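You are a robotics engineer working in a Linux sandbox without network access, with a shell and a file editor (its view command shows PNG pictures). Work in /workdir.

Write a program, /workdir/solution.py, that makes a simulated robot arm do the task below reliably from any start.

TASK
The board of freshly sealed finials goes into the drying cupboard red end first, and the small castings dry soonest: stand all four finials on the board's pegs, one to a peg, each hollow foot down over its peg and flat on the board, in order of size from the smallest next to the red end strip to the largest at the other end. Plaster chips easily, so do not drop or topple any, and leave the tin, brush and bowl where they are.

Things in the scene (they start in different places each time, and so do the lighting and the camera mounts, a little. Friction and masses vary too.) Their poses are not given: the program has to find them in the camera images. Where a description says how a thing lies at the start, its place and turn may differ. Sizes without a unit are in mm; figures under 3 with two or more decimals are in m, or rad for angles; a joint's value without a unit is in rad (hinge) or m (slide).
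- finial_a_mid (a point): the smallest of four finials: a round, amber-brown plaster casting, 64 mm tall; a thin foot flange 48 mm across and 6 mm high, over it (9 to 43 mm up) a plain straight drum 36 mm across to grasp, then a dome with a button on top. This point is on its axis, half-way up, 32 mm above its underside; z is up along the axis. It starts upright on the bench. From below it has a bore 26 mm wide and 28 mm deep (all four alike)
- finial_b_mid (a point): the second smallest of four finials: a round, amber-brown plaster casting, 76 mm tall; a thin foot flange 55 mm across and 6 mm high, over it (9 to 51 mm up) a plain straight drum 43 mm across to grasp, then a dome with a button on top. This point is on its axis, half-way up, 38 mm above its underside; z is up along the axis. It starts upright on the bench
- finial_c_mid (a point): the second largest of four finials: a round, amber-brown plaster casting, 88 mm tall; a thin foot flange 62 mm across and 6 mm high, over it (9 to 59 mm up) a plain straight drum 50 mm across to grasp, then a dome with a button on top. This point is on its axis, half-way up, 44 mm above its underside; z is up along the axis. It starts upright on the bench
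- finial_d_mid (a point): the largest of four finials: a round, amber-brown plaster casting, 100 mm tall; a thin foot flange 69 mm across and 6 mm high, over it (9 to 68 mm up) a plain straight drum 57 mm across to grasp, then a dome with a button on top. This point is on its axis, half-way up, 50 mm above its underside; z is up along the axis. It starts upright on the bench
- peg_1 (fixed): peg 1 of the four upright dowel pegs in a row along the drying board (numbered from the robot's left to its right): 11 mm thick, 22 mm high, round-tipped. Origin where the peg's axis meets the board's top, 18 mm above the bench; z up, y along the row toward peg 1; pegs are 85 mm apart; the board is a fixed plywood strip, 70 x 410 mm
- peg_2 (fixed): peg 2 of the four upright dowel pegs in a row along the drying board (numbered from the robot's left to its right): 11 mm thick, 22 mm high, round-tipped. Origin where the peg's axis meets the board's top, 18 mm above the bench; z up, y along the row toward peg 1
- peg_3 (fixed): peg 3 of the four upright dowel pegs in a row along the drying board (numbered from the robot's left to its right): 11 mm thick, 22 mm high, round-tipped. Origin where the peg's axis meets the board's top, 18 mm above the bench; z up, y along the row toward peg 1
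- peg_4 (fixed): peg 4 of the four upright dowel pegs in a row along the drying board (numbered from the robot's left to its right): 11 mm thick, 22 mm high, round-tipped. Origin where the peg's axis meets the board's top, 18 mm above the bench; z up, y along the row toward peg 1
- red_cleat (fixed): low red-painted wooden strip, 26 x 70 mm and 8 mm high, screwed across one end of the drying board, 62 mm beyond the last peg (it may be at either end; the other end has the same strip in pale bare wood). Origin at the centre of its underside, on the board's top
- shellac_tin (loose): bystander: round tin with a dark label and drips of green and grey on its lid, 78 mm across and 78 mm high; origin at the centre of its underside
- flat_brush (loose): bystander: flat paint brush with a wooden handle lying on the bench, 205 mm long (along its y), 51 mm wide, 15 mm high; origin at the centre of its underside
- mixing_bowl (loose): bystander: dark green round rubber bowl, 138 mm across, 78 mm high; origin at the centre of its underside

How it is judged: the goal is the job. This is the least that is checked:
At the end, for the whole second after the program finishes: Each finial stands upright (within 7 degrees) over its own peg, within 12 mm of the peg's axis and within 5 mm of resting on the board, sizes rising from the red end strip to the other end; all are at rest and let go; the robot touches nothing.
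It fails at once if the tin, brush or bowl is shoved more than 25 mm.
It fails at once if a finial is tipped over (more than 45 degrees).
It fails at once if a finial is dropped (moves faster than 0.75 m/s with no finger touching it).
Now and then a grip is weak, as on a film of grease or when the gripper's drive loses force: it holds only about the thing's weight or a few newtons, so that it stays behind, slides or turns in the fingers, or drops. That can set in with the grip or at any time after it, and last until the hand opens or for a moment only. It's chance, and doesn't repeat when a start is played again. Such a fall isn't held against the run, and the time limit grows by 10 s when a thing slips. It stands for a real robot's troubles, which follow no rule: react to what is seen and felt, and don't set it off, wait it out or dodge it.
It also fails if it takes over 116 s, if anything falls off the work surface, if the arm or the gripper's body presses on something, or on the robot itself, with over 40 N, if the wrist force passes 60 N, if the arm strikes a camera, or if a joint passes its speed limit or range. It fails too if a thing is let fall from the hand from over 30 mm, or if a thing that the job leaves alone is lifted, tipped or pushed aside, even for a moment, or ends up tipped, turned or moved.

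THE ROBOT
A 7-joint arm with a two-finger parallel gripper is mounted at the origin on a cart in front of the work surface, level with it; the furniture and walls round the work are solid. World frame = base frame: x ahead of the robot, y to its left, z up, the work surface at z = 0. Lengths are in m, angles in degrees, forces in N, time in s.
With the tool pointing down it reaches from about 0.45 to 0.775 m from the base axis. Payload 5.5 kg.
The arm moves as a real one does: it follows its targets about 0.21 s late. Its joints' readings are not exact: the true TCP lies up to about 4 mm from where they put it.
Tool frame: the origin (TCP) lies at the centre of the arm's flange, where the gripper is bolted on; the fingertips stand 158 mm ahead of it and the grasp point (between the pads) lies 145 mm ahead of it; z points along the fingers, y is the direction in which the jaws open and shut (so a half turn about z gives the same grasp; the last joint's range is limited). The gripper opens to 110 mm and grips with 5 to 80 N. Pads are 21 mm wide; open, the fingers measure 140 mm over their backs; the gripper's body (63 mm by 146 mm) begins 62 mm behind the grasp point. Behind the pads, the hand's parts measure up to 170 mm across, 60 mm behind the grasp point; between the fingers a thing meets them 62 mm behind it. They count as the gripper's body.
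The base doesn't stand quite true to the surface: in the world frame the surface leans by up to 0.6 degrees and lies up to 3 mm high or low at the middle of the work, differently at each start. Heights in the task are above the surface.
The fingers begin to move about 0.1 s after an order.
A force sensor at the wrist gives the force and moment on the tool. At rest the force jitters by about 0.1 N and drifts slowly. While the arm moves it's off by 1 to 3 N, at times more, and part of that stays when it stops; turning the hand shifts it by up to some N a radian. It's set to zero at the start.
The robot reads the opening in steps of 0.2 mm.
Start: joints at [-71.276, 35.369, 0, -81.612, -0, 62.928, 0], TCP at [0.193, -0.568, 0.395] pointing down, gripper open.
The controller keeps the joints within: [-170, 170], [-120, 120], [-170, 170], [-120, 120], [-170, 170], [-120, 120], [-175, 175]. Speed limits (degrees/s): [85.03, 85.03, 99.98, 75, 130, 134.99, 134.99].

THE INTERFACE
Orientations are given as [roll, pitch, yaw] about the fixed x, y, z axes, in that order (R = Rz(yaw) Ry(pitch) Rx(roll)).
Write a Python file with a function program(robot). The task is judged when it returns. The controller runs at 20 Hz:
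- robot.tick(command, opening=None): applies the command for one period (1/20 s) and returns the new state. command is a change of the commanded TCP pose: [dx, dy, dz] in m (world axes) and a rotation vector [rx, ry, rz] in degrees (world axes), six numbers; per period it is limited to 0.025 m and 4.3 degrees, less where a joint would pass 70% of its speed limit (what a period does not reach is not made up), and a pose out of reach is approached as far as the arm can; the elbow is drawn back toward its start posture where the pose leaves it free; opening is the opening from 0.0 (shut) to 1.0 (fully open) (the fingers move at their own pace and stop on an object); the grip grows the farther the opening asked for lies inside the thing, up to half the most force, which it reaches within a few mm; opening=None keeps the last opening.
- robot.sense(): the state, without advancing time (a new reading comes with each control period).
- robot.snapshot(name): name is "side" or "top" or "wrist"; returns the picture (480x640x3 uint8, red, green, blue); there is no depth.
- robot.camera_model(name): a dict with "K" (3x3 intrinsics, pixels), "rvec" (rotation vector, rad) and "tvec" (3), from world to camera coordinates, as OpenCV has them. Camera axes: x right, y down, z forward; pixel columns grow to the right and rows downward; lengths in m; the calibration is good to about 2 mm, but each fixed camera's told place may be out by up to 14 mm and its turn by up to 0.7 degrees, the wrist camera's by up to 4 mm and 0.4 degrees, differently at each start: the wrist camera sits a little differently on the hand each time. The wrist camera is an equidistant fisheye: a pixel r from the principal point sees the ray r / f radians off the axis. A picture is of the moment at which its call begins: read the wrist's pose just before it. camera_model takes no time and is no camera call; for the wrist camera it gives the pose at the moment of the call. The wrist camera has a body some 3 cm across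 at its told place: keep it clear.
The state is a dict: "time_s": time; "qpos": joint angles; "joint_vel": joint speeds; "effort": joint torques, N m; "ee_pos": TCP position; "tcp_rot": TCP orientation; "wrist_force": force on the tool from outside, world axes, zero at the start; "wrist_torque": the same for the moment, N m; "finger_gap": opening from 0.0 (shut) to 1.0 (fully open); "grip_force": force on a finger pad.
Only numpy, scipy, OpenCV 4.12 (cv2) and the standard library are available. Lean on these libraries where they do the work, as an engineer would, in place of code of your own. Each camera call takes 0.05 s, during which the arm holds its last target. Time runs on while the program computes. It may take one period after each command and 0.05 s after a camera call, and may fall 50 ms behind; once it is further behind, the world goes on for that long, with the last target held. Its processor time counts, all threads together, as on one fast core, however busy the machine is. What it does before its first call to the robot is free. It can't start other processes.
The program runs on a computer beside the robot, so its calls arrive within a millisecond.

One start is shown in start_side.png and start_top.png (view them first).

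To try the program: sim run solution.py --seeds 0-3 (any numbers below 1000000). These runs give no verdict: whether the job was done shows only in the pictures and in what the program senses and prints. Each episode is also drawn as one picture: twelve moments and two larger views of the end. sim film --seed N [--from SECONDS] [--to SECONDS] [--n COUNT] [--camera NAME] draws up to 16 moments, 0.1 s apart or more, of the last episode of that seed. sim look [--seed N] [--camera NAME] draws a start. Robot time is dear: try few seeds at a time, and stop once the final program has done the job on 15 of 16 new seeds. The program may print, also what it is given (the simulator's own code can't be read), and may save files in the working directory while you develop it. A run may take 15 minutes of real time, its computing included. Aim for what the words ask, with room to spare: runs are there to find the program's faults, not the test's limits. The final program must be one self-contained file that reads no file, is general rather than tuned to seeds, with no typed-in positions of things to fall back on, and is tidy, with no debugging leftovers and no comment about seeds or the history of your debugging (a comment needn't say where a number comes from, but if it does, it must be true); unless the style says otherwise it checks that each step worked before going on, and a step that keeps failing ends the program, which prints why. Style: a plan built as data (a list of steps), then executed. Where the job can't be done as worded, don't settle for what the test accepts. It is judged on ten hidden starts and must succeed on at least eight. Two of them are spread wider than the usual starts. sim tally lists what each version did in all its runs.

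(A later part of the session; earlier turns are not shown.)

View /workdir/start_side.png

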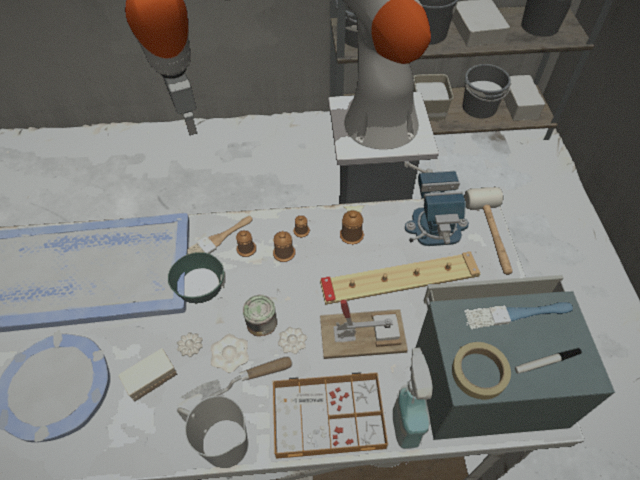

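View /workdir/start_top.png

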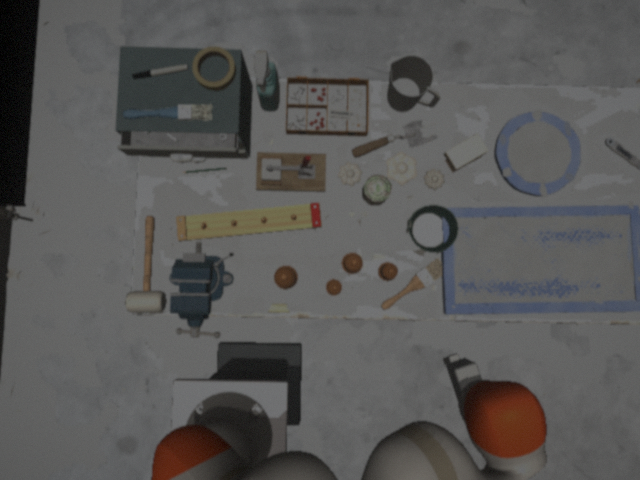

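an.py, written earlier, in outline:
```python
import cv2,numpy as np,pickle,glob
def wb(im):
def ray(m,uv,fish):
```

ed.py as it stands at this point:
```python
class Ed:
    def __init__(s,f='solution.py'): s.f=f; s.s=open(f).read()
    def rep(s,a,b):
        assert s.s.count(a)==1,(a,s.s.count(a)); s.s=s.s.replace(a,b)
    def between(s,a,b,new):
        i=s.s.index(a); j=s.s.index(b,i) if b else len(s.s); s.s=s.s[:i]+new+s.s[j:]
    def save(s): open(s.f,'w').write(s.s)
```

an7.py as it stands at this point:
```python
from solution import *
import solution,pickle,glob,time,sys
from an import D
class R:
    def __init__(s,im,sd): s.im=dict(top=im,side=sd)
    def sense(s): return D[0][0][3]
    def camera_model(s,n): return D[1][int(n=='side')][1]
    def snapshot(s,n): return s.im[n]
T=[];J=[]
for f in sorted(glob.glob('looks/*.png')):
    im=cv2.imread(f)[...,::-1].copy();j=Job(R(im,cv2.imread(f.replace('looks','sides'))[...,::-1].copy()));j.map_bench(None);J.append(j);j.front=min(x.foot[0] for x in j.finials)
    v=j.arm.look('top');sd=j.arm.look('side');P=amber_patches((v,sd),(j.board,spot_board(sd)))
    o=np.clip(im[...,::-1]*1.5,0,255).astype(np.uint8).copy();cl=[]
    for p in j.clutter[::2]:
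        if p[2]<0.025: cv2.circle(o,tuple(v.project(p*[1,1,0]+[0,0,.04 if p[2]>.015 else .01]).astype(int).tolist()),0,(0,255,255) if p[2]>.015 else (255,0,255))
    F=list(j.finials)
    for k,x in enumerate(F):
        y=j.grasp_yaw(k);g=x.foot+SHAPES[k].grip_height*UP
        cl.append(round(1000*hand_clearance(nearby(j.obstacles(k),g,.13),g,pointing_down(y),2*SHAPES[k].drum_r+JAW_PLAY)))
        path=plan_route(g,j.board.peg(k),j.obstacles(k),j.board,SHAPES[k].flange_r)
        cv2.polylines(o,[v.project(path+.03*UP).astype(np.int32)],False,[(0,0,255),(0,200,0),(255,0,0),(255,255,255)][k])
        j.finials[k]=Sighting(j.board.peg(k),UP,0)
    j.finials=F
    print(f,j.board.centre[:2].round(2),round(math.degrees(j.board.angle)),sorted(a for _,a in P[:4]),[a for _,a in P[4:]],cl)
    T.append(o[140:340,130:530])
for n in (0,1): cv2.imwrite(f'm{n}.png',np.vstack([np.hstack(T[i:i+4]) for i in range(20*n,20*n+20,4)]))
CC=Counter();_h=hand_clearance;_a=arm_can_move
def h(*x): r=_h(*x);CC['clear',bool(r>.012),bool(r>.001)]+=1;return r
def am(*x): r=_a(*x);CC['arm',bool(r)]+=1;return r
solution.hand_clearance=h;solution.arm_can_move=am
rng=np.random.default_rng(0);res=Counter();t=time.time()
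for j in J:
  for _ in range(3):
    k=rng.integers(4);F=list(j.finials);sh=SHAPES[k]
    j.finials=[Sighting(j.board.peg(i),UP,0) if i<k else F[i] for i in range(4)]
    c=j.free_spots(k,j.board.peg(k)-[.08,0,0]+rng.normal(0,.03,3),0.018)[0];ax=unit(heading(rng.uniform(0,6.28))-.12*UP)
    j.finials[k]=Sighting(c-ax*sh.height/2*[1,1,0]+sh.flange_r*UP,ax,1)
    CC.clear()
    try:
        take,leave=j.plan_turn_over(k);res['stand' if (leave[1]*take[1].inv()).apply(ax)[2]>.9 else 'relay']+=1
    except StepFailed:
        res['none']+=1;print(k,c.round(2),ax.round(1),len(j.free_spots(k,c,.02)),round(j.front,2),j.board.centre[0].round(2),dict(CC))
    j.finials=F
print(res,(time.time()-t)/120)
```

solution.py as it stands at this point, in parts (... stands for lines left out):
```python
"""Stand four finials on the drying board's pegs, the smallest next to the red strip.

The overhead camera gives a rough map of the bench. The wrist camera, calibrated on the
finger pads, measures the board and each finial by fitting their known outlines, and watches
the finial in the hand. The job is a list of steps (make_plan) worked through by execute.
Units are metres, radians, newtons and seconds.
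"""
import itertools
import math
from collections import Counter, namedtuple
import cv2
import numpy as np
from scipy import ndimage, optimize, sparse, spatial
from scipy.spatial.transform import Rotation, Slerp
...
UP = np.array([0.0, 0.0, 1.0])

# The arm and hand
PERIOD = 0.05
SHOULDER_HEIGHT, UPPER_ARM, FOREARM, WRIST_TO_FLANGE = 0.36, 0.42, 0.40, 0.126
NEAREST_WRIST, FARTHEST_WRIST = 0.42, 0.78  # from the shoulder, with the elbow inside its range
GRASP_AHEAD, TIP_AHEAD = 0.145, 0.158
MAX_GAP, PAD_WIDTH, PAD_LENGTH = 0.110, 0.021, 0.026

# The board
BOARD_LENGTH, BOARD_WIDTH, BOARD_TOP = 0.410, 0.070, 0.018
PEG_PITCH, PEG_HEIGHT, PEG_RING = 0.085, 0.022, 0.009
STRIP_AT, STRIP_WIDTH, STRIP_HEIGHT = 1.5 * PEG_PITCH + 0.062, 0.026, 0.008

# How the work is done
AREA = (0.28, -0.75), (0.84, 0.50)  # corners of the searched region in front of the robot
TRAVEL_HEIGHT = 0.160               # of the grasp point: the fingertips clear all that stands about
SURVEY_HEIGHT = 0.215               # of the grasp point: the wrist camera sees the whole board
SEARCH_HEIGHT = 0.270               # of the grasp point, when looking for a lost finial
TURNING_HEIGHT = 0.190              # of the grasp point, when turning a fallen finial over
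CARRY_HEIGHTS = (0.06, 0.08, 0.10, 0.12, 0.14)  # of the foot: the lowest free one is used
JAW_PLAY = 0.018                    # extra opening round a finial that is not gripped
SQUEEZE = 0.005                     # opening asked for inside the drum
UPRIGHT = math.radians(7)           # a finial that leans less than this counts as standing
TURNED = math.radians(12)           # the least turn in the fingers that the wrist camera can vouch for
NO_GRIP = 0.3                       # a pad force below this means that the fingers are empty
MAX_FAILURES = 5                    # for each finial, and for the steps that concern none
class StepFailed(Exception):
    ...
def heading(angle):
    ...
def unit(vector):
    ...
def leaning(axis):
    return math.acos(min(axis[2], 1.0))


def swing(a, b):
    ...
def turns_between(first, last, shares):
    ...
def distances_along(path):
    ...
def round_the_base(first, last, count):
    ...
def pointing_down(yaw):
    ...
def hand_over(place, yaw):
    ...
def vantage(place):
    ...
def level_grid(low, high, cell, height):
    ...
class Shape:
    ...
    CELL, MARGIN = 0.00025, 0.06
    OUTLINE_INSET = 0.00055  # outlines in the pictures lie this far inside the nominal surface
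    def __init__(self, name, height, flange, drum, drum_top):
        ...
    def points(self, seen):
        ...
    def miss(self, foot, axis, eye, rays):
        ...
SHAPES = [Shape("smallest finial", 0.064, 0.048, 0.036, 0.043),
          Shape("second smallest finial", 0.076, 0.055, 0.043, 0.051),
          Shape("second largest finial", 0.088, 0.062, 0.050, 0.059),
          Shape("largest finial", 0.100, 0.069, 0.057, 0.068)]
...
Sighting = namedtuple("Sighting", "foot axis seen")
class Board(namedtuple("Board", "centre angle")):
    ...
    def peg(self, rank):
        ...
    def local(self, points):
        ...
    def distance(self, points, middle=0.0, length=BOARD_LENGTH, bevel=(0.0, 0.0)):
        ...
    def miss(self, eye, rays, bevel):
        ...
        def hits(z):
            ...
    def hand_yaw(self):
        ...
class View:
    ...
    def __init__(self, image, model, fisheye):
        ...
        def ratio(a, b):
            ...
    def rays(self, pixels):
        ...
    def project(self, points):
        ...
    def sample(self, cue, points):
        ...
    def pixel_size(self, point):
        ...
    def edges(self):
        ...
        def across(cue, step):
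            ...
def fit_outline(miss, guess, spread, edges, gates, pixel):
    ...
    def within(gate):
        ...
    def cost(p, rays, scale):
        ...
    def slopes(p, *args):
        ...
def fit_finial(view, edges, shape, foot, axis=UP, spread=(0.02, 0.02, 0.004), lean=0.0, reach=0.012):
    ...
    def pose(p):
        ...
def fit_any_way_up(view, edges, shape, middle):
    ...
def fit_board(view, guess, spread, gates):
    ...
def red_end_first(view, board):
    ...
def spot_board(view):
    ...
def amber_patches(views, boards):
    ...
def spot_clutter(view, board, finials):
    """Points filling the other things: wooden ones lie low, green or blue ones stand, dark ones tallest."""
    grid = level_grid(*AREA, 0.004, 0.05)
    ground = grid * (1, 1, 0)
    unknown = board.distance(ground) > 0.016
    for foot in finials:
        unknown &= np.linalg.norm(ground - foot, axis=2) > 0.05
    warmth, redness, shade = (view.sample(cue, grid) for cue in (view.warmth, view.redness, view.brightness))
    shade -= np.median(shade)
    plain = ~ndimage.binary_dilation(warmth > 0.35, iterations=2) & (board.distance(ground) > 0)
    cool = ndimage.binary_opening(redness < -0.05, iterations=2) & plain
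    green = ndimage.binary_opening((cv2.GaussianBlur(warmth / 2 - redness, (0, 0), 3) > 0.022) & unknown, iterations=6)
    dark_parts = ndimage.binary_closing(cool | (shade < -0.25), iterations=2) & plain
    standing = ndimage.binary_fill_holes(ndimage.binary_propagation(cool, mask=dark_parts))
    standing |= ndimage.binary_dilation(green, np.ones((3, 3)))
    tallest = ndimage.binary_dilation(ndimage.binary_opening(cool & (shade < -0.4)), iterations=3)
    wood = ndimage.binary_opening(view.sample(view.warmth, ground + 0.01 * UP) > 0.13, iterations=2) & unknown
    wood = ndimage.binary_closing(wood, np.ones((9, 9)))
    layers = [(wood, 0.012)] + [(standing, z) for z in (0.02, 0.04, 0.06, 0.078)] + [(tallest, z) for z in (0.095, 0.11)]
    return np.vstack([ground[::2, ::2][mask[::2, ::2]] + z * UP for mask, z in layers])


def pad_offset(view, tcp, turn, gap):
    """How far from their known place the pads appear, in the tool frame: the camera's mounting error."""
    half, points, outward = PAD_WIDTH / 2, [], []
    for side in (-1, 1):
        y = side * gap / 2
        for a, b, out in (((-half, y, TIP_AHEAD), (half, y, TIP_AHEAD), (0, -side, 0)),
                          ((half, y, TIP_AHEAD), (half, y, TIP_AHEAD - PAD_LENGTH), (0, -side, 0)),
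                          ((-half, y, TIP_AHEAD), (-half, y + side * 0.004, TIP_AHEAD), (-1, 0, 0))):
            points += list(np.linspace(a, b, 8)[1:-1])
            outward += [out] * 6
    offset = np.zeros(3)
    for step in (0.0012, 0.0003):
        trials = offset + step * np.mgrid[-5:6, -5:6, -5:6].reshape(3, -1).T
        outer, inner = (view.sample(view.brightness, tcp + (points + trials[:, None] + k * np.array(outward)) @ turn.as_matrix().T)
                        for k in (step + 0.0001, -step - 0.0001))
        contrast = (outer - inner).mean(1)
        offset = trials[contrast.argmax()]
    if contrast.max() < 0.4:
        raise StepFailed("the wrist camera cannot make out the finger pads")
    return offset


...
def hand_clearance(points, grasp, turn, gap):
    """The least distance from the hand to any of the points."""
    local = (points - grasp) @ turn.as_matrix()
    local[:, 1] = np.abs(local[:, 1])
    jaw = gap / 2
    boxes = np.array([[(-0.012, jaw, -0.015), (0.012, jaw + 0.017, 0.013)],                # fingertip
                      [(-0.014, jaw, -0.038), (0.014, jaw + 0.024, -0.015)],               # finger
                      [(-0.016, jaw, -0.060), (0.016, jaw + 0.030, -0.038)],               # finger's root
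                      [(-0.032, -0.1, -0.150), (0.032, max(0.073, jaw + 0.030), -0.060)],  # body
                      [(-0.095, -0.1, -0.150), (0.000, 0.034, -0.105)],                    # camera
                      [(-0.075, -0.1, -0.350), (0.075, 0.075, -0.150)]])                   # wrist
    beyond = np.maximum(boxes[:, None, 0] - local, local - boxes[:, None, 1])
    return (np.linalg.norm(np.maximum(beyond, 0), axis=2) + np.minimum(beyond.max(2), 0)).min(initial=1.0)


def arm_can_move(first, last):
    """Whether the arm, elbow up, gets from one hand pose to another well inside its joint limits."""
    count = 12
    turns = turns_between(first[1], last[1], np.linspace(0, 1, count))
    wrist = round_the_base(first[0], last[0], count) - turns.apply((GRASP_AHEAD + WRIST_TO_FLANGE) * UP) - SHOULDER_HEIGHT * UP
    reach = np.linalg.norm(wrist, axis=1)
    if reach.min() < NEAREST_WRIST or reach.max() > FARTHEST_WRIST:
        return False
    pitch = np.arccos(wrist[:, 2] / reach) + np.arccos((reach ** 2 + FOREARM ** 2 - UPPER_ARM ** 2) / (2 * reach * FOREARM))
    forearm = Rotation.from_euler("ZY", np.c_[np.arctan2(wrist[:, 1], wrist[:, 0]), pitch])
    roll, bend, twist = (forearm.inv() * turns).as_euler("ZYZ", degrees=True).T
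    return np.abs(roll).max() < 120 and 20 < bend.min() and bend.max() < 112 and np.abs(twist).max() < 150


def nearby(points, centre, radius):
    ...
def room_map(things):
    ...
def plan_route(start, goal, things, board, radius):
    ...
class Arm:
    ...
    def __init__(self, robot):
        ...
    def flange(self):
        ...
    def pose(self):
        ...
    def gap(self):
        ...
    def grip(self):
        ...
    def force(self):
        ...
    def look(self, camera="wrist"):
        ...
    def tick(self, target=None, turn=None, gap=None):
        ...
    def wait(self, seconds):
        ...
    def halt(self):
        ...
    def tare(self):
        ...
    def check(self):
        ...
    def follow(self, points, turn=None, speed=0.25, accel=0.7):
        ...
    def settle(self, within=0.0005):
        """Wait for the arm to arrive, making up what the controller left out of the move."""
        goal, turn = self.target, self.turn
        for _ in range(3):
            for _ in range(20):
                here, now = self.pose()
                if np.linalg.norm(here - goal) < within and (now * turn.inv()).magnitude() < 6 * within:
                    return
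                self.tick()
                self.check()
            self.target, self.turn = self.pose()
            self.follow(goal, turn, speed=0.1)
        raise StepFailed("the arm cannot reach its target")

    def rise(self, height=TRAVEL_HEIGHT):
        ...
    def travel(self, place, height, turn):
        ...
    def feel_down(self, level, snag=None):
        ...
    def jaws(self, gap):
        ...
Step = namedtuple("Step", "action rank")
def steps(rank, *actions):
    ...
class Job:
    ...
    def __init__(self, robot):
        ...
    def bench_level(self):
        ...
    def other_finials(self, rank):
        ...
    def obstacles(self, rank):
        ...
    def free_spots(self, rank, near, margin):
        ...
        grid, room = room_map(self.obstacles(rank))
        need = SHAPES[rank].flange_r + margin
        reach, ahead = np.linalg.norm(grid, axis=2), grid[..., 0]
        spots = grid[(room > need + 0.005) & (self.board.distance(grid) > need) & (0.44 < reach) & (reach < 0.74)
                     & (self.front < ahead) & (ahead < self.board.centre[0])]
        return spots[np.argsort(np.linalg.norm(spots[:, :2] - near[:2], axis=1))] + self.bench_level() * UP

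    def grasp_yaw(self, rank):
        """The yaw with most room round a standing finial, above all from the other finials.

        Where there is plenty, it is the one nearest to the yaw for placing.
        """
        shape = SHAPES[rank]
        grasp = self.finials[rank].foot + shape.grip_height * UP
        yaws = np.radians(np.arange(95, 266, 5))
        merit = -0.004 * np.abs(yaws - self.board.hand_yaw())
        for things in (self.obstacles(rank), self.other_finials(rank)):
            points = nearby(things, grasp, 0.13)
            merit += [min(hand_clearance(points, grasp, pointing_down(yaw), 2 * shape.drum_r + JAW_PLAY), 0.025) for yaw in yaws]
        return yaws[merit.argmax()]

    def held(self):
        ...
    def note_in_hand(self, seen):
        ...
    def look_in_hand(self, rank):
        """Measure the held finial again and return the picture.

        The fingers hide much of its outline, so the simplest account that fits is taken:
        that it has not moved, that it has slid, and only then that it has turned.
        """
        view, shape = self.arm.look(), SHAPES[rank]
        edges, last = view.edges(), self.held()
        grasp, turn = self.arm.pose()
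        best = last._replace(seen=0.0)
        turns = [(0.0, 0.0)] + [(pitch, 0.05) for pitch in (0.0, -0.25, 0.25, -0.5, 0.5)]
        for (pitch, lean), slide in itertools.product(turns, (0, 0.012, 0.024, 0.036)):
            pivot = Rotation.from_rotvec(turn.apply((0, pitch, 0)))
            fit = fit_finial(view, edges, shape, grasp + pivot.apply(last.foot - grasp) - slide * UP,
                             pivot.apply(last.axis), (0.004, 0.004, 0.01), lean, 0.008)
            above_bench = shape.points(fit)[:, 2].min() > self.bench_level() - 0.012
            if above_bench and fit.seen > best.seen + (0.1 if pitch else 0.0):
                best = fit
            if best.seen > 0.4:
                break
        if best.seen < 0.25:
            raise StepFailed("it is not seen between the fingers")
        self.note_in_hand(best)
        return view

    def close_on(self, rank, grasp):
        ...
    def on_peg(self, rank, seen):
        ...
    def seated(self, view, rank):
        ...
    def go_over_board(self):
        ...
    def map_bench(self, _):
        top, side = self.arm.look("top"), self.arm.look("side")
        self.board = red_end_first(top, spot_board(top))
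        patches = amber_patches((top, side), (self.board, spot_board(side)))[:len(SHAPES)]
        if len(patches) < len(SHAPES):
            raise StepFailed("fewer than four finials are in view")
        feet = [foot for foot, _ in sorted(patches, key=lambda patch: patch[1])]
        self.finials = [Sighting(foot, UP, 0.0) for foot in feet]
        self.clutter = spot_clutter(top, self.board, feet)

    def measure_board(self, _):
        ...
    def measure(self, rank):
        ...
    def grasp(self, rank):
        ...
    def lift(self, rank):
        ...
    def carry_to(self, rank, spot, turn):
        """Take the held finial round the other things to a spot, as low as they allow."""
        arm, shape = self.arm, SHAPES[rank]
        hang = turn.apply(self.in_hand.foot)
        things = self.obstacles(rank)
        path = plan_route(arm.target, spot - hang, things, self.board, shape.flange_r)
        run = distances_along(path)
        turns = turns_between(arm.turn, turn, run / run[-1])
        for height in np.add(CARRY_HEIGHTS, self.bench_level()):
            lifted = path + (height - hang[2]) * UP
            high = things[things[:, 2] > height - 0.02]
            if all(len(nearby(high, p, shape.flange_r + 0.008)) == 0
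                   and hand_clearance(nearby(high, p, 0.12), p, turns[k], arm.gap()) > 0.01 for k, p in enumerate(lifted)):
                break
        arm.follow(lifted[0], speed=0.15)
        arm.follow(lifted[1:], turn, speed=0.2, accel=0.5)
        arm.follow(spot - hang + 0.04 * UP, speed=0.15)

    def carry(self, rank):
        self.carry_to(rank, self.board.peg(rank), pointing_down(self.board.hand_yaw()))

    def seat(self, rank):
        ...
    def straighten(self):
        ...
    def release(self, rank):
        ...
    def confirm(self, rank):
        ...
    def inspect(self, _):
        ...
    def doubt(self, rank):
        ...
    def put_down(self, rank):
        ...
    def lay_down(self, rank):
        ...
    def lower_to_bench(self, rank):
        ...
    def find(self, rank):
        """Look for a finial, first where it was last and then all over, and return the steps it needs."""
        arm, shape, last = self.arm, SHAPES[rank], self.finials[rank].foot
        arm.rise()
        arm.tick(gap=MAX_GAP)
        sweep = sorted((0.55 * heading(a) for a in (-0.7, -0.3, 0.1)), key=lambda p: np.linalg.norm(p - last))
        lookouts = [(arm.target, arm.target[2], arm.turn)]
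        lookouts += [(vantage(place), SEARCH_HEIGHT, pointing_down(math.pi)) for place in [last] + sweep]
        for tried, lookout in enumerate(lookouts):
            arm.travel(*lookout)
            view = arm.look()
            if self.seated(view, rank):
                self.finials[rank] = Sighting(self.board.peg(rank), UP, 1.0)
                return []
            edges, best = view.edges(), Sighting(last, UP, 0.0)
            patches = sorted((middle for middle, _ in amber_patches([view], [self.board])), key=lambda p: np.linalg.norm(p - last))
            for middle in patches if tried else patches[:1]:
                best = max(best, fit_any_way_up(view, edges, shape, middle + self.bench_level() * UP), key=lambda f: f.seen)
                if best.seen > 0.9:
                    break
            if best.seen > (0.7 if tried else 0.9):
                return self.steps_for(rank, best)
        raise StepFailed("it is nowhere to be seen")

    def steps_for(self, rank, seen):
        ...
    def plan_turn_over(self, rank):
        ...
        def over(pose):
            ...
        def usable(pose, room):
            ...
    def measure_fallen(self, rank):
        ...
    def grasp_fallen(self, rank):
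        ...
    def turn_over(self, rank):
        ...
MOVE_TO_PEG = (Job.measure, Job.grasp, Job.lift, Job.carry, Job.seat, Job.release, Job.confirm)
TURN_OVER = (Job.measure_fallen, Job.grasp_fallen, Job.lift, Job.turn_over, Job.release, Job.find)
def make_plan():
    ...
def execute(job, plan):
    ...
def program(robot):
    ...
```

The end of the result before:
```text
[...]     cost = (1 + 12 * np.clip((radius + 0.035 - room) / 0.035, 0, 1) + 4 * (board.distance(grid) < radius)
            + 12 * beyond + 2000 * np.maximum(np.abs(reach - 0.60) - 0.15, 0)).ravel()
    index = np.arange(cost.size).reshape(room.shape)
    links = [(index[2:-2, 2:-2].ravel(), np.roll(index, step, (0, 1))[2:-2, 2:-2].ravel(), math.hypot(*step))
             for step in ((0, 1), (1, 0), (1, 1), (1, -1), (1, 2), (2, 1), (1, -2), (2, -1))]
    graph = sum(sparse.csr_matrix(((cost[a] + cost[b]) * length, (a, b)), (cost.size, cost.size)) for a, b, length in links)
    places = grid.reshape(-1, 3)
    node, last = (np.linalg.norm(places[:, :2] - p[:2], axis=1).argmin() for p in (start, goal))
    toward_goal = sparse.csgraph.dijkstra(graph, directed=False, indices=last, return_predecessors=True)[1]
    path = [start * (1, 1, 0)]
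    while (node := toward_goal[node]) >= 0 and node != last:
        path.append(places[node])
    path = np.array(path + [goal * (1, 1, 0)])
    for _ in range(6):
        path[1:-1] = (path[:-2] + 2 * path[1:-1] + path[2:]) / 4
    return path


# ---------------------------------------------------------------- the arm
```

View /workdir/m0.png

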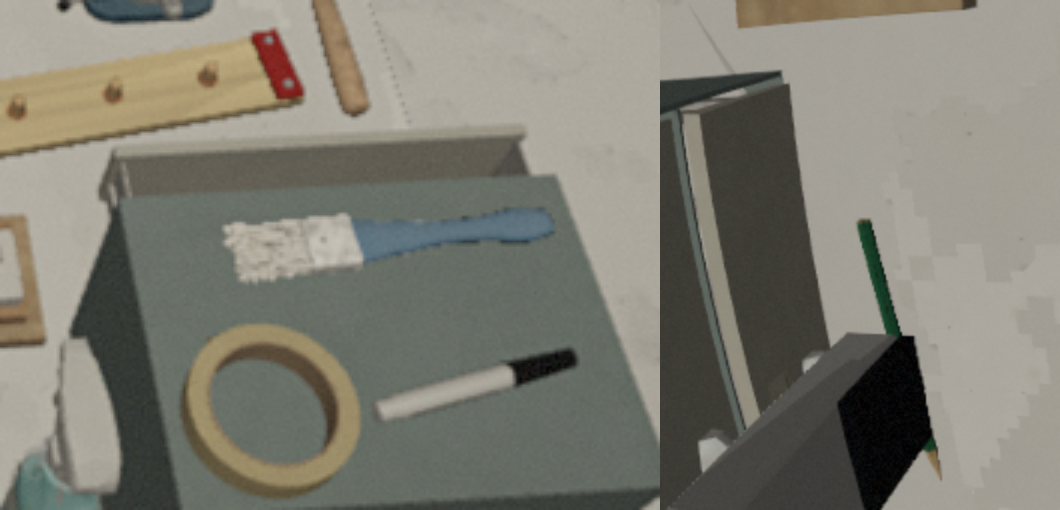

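```bash
cd /workdir; python3 -c "
from an import *
o=D[0]
cv2.imwrite('m0.png',cv2.resize(np.clip(o[0][2][110:180,100:260,::-1]*2.,0,255).astype(np.uint8),None,fx=6,fy=6))
for t in [(229,143),(229,147)]: print(tri([ray(o[1][1],(437.7,280),0),ray(o[0][1],t,0)]))
print('peg1',tri([ray(o[1][1],(469,255),0),ray(o[0][1],(192,226),0)]))
"
```

View /workdir/m0.png

```text
[ 0.73892422 -0.01345398  0.19135615]
[ 0.73216866 -0.01063996  0.17950003]
peg1 [ 0.55686829  0.13334929 -0.00492182]
```

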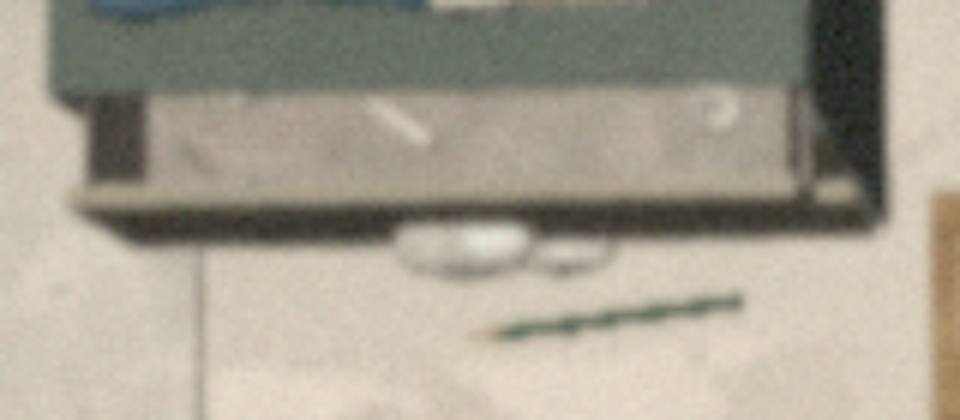

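```bash
cd /workdir; cp solution.py probe2.py; cat >> probe2.py <<'E'

def program(robot):
    import pickle
    j=Job(robot);j.map_bench(None);j.measure_board(None);V=[]
    for p in ([.60,.17,0],[.70,.17,0]):
        j.arm.travel(np.array(p),0.30,pointing_down(math.radians(90)));v=j.arm.look();V.append((v.image,v.eye,v.turn,v.focal,v.centre))
    pickle.dump(V,open('d/probe2.pkl','wb'));print(j.board)
E
sim run probe2.py --seeds 139; python3 -c "
import pickle,cv2,numpy as np
V=pickle.load(open('d/probe2.pkl','rb'));cv2.imwrite('m0.png',np.hstack([v[0][...,::-1] for v in V]))"
```

View /workdir/m0.png

```text
seed 139: ran (9.56 s, 0.26 s of it while the program computed)
  peaks (forces smoothed over 0.04 s; joint_speed as a share of its limit): {'wrist_N': 1.64, 'joint_speed': 0.64}
  printed:
    Board(centre=array([ 0.61777521, -0.02357126,  0.02048545]), angle=np.float64(4.58116654419465))
seed 139 drawn, picture: /workdir/pics/film_21_139.png
1 run
```

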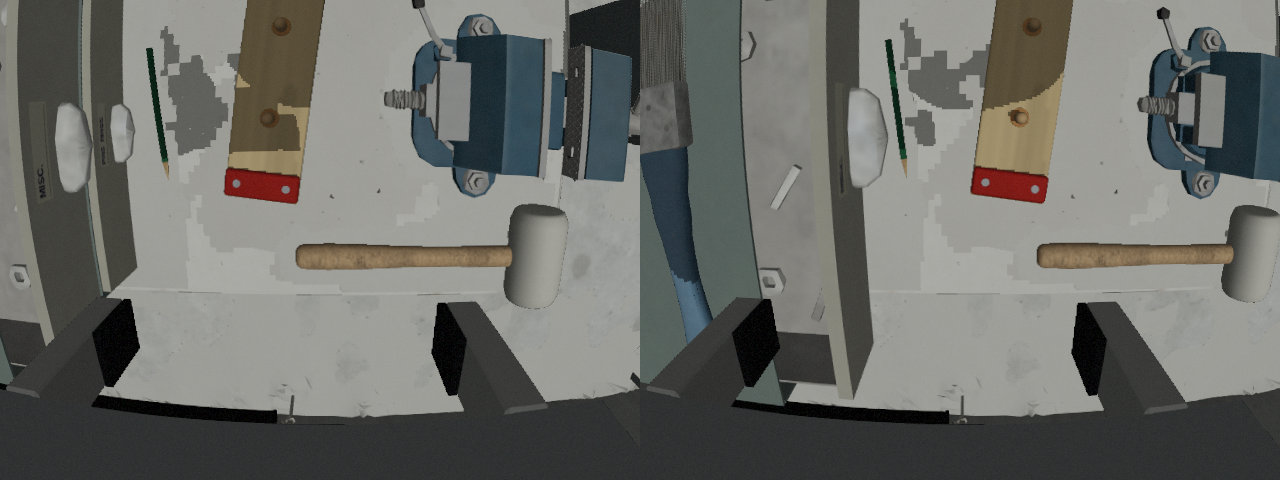

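```bash
cd /workdir; python3 -c "
from an import *
V=pickle.load(open('d/probe2.pkl','rb'))
def r(v,uv):
    x=(np.array(uv,float)-v[4])/v[3];t=np.linalg.norm(x);return v[1],np.r_[x/t*np.sin(t),np.cos(t)]@v[2]
for n,a,b in [('handle front',(92,146),(247,138)),('handle end',(68,102),(218,88)),('handle end2',(75,192),(224,187)),('drawer top edge',(17,100),(190,85)),('anvil',(468,63),(583,75)),('jaw',(550,40),(639,56)),('screw',(385,99),(498,105))]:
    print(n,tri([r(V[0],a),r(V[1],b)]).round(3))
"
```

```text
handle front [0.727 0.112 0.174]
handle end [0.743 0.083 0.174]
handle end2 [0.741 0.14  0.178]
drawer top edge [0.744 0.082 0.226]
anvil [0.481 0.059 0.113]
jaw [0.399 0.029 0.088]
screw [0.533 0.088 0.06 ]
```

```bash
cd /workdir; python3 - <<'E'
from ed import Ed
e=Ed()
e.rep('''def pad_offset''','''def spot_furniture(view, board):
    """Points on the front of tall furniture, which shows as a long dark band beyond the board.

    The band is taken to be at the furniture's top. That puts it somewhat too near, which allows for handles.
    """
    grid = level_grid(*AREA, 0.005, FURNITURE_HEIGHT)
    shade = view.sample(view.brightness, grid)
    dark = (shade < np.median(shade) - 0.25) & (view.sample(view.warmth, grid) < 0.3)
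    dark &= grid[..., 0] > board.centre[0] + BOARD_WIDTH
    length = 51
    band = ndimage.maximum_filter1d(ndimage.uniform_filter1d(np.float32(dark), length) > 0.7, length + 8)
    return np.vstack([grid[:, ::2][band[:, ::2]] - drop * UP for drop in (0.0, 0.03, 0.06, 0.09)])


def pad_offset''')
e.rep("# How the work is done","# The cabinet behind the board\nFURNITURE_HEIGHT = 0.21\n\n# How the work is done")
e.rep("self.clutter = spot_clutter(top, self.board, feet)","self.clutter = np.vstack([spot_clutter(top, self.board, feet), spot_furniture(top, self.board)])")
e.rep("for z in (0.095, 0.11)]","for z in (0.095, 0.115)]")
e.between("    local[:, 1] = np.abs","def arm_can_move",'''    x, y, z = local.T.copy()
    local[:, 1] = np.abs(y)
    jaw = gap / 2
    boxes = np.array([[(-0.012, jaw, -0.015), (0.012, jaw + 0.017, 0.013)],                 # fingertip
                      [(-0.014, jaw, -0.038), (0.014, jaw + 0.024, -0.015)],                # finger
                      [(-0.016, jaw, -0.060), (0.016, jaw + 0.030, -0.038)],                # finger's root
                      [(-0.032, -0.1, -0.150), (0.032, max(0.073, jaw + 0.030), -0.060)]])  # body
    beyond = np.maximum(boxes[:, None, 0] - local, local - boxes[:, None, 1])
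    hand = np.linalg.norm(np.maximum(beyond, 0), axis=2) + np.minimum(beyond.max(2), 0)
    camera = np.linalg.norm(np.c_[x, y, z + GRASP_AHEAD] - CAMERA_AT, axis=1) - 0.02
    behind = np.clip(z, -0.28, -0.22)
    wrist = np.linalg.norm(np.c_[x, y, z - behind], axis=1) - 0.075
    return np.vstack([hand, camera, wrist]).min(initial=1.0)


''')
e.rep("MAX_GAP, PAD_WIDTH","CAMERA_AT = (-0.075, -0.014, 0.020)  # the wrist camera, in the tool frame\nMAX_GAP, PAD_WIDTH")
e.between("    def grasp_yaw","    def held",'''    def roomiest_yaw(self, rank, foot, yaws, enough):
        """The yaw with most room round a standing finial, above all from the other finials.

        Of those with enough room it is the one nearest to having the jaws along the row.
        """
        shape = SHAPES[rank]
        grasp, gap = foot + shape.grip_height * UP, 2 * shape.drum_r + JAW_PLAY
        merit = -0.004 * np.abs(yaws - self.board.hand_yaw())
        for things, wanted, weight in ((self.clutter, 0.025, 1), (self.other_finials(rank), enough, 2)):
            points = nearby(things, grasp, 0.14)
            merit += [weight * min(hand_clearance(points, grasp, pointing_down(yaw), gap), wanted) for yaw in yaws]
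        return yaws[merit.argmax()]

    def grasp_yaw(self, rank):
        return self.roomiest_yaw(rank, self.finials[rank].foot, np.radians(np.arange(95, 266, 5)), 0.025)

    def place_yaw(self, rank):
        yaws = self.board.hand_yaw() + np.radians(np.arange(-50, 51, 5))
        return self.roomiest_yaw(rank, self.board.peg(rank), yaws, 0.008)

''')
e.rep("self.board.peg(rank), pointing_down(self.board.hand_yaw()))","self.board.peg(rank), pointing_down(self.place_yaw(rank)))")
e.rep("nearby(high, p, 0.12), p,","nearby(high, p, 0.13), p,")
e.rep('''        best = last._replace(seen=0.0)
''','''        best = last._replace(seen=0.0)
        floor = min(self.bench_level(), shape.points(self.finials[rank])[:, 2].min()) - 0.01
''')
e.rep('''            above_bench = shape.points(fit)[:, 2].min() > self.bench_level() - 0.012
            if above_bench and fit.seen''','''            if shape.points(fit)[:, 2].min() > floor and fit.seen''')
e.rep('''        raise StepFailed("the arm cannot reach''','''        self.wait(0.5)
        self.target, self.turn = self.pose()
        raise StepFailed("the arm cannot reach''')
e.rep('''        outer, inner = (view.sample(view.brightness, tcp + (points + trials[:, None] + k * np.array(outward)) @ turn.as_matrix().T)
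                        for k in (step + 0.0001, -step - 0.0001))''','''        edge, aside = points + trials[:, None], (step + 0.0001) * np.array(outward)
        outer, inner = (view.sample(view.brightness, tcp + p @ turn.as_matrix().T) for p in (edge + aside, edge - aside))''')
e.rep('''            patches = sorted((middle for middle, _ in amber_patches([view], [self.board])), key=lambda p: np.linalg.norm(p - last))
''','''            patches = [middle for middle, _ in amber_patches([view], [self.board])]
            patches.sort(key=lambda p: np.linalg.norm(p - last))
''')
e.rep("The overhead camera gives a rough map of the bench.","The fixed cameras give a rough map of the bench.")
e.rep("return math.acos(min(axis[2], 1.0))","return math.acos(np.clip(axis[2], -1.0, 1.0))")
e.save()
a=Ed('an7.py')
a.rep("        j.finials[k]=Sighting(j.board.peg(k),UP,0)\n","""        y=j.place_yaw(k);g=j.board.peg(k)+SHAPES[k].grip_height*UP
        pl.append((round(math.degrees(y-j.board.hand_yaw())),*[min(99,round(1000*hand_clearance(nearby(t,g,.14),g,pointing_down(y),2*SHAPES[k].drum_r+JAW_PLAY))) for t in (j.clutter,j.other_finials(k))]))
        j.finials[k]=Sighting(j.board.peg(k),UP,0)
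""")
a.rep("cl=[]","cl=[];pl=[];fu=spot_furniture(v,j.board)")
a.rep("sorted(a for _,a in P[:4]),[a for _,a in P[4:]],cl)","cl,pl,(fu[:,0].min().round(3).item(),fu[:,1].min().round(2).item(),fu[:,1].max().round(2).item()) if len(fu) else None)")
a.save()
E
python3 an7.py | grep -E "looks|Counter"
```

View /workdir/m1.png

```text
looks/100.png [ 0.57 -0.05] 260 [29, 38, 25, 67] [(0, 37, 99), (0, 45, 14), (-25, 99, 9), (-35, 99, 11)] (0.745, -0.44, 0.38)
looks/101.png [ 0.58 -0.01] 268 [26, 27, 28, 70] [(0, 31, 99), (0, 33, 14), (-25, 73, 9), (-35, 91, 11)] (0.745, -0.16, 0.36)
looks/102.png [ 0.62 -0.13] 88 [36, 32, 26, 38] [(0, 58, 99), (0, 36, 14), (-25, 48, 9), (-35, 54, 11)] (0.745, -0.31, 0.35)
looks/103.png [ 0.58 -0.12] 92 [27, 27, 84, 26] [(0, 51, 76), (0, 73, 14), (-25, 92, 9), (-35, 61, 12)] (0.735, -0.16, 0.37)
looks/104.png [ 0.62 -0.07] 84 [26, 26, 30, 39] [(0, 96, 99), (0, 89, 14), (-25, 60, 8), (-35, 46, 11)] (0.755, -0.28, 0.36)
looks/105.png [ 0.62 -0.02] 268 [1000, 24, 46, 40] [(0, 31, 99), (0, 33, 14), (-25, 51, 9), (-35, 55, 11)] (0.745, -0.2, 0.36)
looks/106.png [ 0.58 -0.06] 268 [28, 30, 64, 51] [(0, 31, 99), (0, 52, 14), (-25, 91, 9), (-35, 88, 11)] (0.745, -0.15, 0.38)
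looks/107.png [ 0.59 -0.12] 92 [36, 4, 53, 1000] [(0, 56, 65), (0, 66, 14), (-25, 85, 9), (-35, 59, 12)] (0.735, -0.17, 0.36)
looks/108.png [ 0.62 -0.14] 264 [45, 27, 28, 92] [(0, 30, 75), (0, 38, 14), (-25, 46, 8), (-35, 60, 11)] (0.76, -0.2, 0.35)
looks/109.png [ 0.58 -0.05] 264 [44, 104, 25, 1000] [(0, 49, 99), (0, 59, 14), (-25, 84, 8), (-35, 52, 11)] (0.74, -0.17, 0.36)
looks/110.png [0.58 0.  ] 268 [38, 60, 39, 57] [(0, 29, 99), (0, 30, 14), (-25, 76, 9), (-35, 88, 11)] (0.74, -0.19, 0.36)
looks/111.png [ 0.56 -0.02] 92 [44, 68, 26, 25] [(0, 99, 90), (0, 46, 14), (-25, 35, 9), (35, 19, 11)] (0.735, -0.31, 0.36)
looks/112.png [ 0.6 -0.1] 80 [54, 48, 35, 25] [(0, 42, 99), (0, 63, 14), (-25, 45, 9), (-35, 29, 11)] (0.725, -0.22, 0.35)
looks/113.png [ 0.64 -0.13] 88 [46, 42, 56, 24] [(0, 43, 61), (0, 32, 14), (-25, 44, 9), (-35, 50, 11)] (0.765, -0.2, 0.35)
looks/114.png [ 0.54 -0.24] 92 [38, 24, 46, 54] [(0, 60, 57), (0, 99, 14), (-25, 99, 9), (-35, 84, 12)] (0.755, -0.23, 0.36)
looks/115.png [ 0.6  -0.07] 272 [26, 25, 1000, 27] [(0, 45, 99), (0, 69, 14), (-25, 68, 9), (-35, 69, 12)] (0.74, -0.2, 0.36)
looks/116.png [ 0.6  -0.11] 276 [23, 26, 1000, 56] [(0, 35, 99), (0, 89, 14), (-25, 75, 9), (-35, 61, 12)] (0.745, -0.44, 0.39)
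looks/117.png [ 0.62 -0.04] 264 [28, 80, 25, 59] [(0, 25, 99), (0, 33, 14), (-25, 62, 8), (-35, 71, 11)] (0.755, -0.22, 0.34)
looks/118.png [ 0.62 -0.11] 264 [26, 42, 37, 28] [(-5, 25, 99), (0, 31, 14), (-25, 59, 8), (-35, 63, 11)] (0.745, -0.18, 0.36)
looks/119.png [ 0.61 -0.13] 264 [35, 55, 27, 25] [(-10, 26, 68), (0, 35, 14), (-25, 68, 8), (-35, 74, 11)] (0.735, -0.18, 0.39)
looks/120.png [ 0.61 -0.17] 92 [29, 40, 32, 60] [(0, 27, 99), (0, 63, 14), (-25, 72, 9), (-35, 89, 12)] (0.755, -0.23, 0.39)
looks/121.png [ 0.62 -0.01] 268 [28, 27, 69, 25] [(0, 26, 99), (0, 28, 14), (-25, 46, 9), (-35, 59, 11)] (0.74, -0.21, 0.38)
looks/122.png [ 0.62 -0.07] 264 [27, 40, 60, 58] [(0, 33, 99), (0, 41, 14), (-25, 75, 8), (-35, 80, 11)] (0.755, -0.43, 0.39)
looks/123.png [ 0.58 -0.23] 80 [26, 25, 62, 1000] [(0, 69, 99), (0, 99, 14), (-25, 91, 9), (-35, 82, 11)] (0.765, -0.22, 0.35)
looks/124.png [ 0.58 -0.05] 92 [25, 26, 57, 63] [(0, 81, 49), (0, 94, 14), (-25, 63, 9), (35, 30, 11)] (0.72, -0.2, 0.35)
looks/125.png [ 0.6  -0.07] 80 [26, 29, 1000, 57] [(0, 99, 52), (0, 99, 14), (-25, 67, 9), (-35, 26, 11)] (0.765, -0.47, 0.34)
looks/126.png [ 0.6  -0.01] 276 [27, 31, 27, 1000] [(0, 30, 99), (0, 37, 14), (-25, 95, 9), (-35, 78, 12)] (0.755, -0.16, 0.4)
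looks/127.png [ 0.59 -0.03] 276 [27, 8, 1000, 63] [(0, 28, 99), (0, 29, 14), (-25, 79, 9), (-35, 85, 12)] (0.76, -0.26, 0.36)
looks/128.png [ 0.62 -0.12] 268 [27, 27, 61, 25] [(0, 33, 87), (0, 39, 14), (-25, 75, 9), (-35, 69, 11)] (0.755, -0.3, 0.39)
looks/129.png [ 0.6  -0.12] 92 [59, 28, 65, 29] [(0, 44, 99), (0, 60, 14), (-25, 80, 9), (-35, 71, 12)] (0.75, -0.16, 0.37)
looks/130.png [ 0.63 -0.09] 268 [28, 19, 1000, 62] [(0, 25, 99), (0, 27, 14), (-25, 56, 9), (-35, 69, 11)] (0.755, -0.42, 0.39)
looks/131.png [ 0.62 -0.09] 260 [25, 56, 28, 27] [(0, 31, 99), (0, 45, 14), (-25, 82, 9), (-35, 86, 11)] (0.76, -0.23, 0.34)
looks/132.png [ 0.63 -0.18] 272 [1000, 27, 51, 39] [(0, 43, 99), (0, 39, 14), (-25, 61, 9), (-35, 68, 12)] (0.765, -0.18, 0.36)
looks/133.png [ 0.58 -0.13] 272 [28, 28, 28, 66] [(0, 40, 81), (0, 99, 14), (-25, 89, 9), (-35, 83, 12)] (0.73, -0.44, 0.37)
looks/134.png [ 0.58 -0.11] 272 [39, 31, 59, 56] [(0, 31, 99), (0, 53, 14), (-25, 89, 9), (-35, 80, 12)] (0.735, -0.19, 0.36)
looks/135.png [ 0.62 -0.07] 96 [42, 51, 60, 54] [(0, 40, 99), (0, 81, 14), (-25, 68, 9), (-35, 32, 12)] (0.765, -0.2, 0.35)
looks/136.png [ 0.62 -0.12] 264 [32, 26, 29, 55] [(0, 33, 99), (0, 41, 14), (-25, 53, 8), (-35, 66, 11)] (0.755, -0.21, 0.36)
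looks/137.png [ 0.62 -0.08] 272 [27, 32, 31, 1000] [(0, 45, 99), (0, 62, 14), (-25, 75, 9), (-35, 71, 12)] (0.755, -0.3, 0.37)
looks/138.png [0.59 0.01] 96 [55, 31, 64, 43] [(0, 34, 99), (0, 43, 14), (-25, 52, 9), (30, 27, 7)] (0.735, -0.22, 0.37)
looks/139.png [ 0.61 -0.02] 260 [23, 28, 47, 1000] [(-20, 28, 99), (0, 28, 14), (-25, 64, 9), (-35, 68, 11)] (0.735, -0.2, 0.35)
Counter({'relay': 61, 'stand': 41, 'none': 18}) 0.13882837295532227
```

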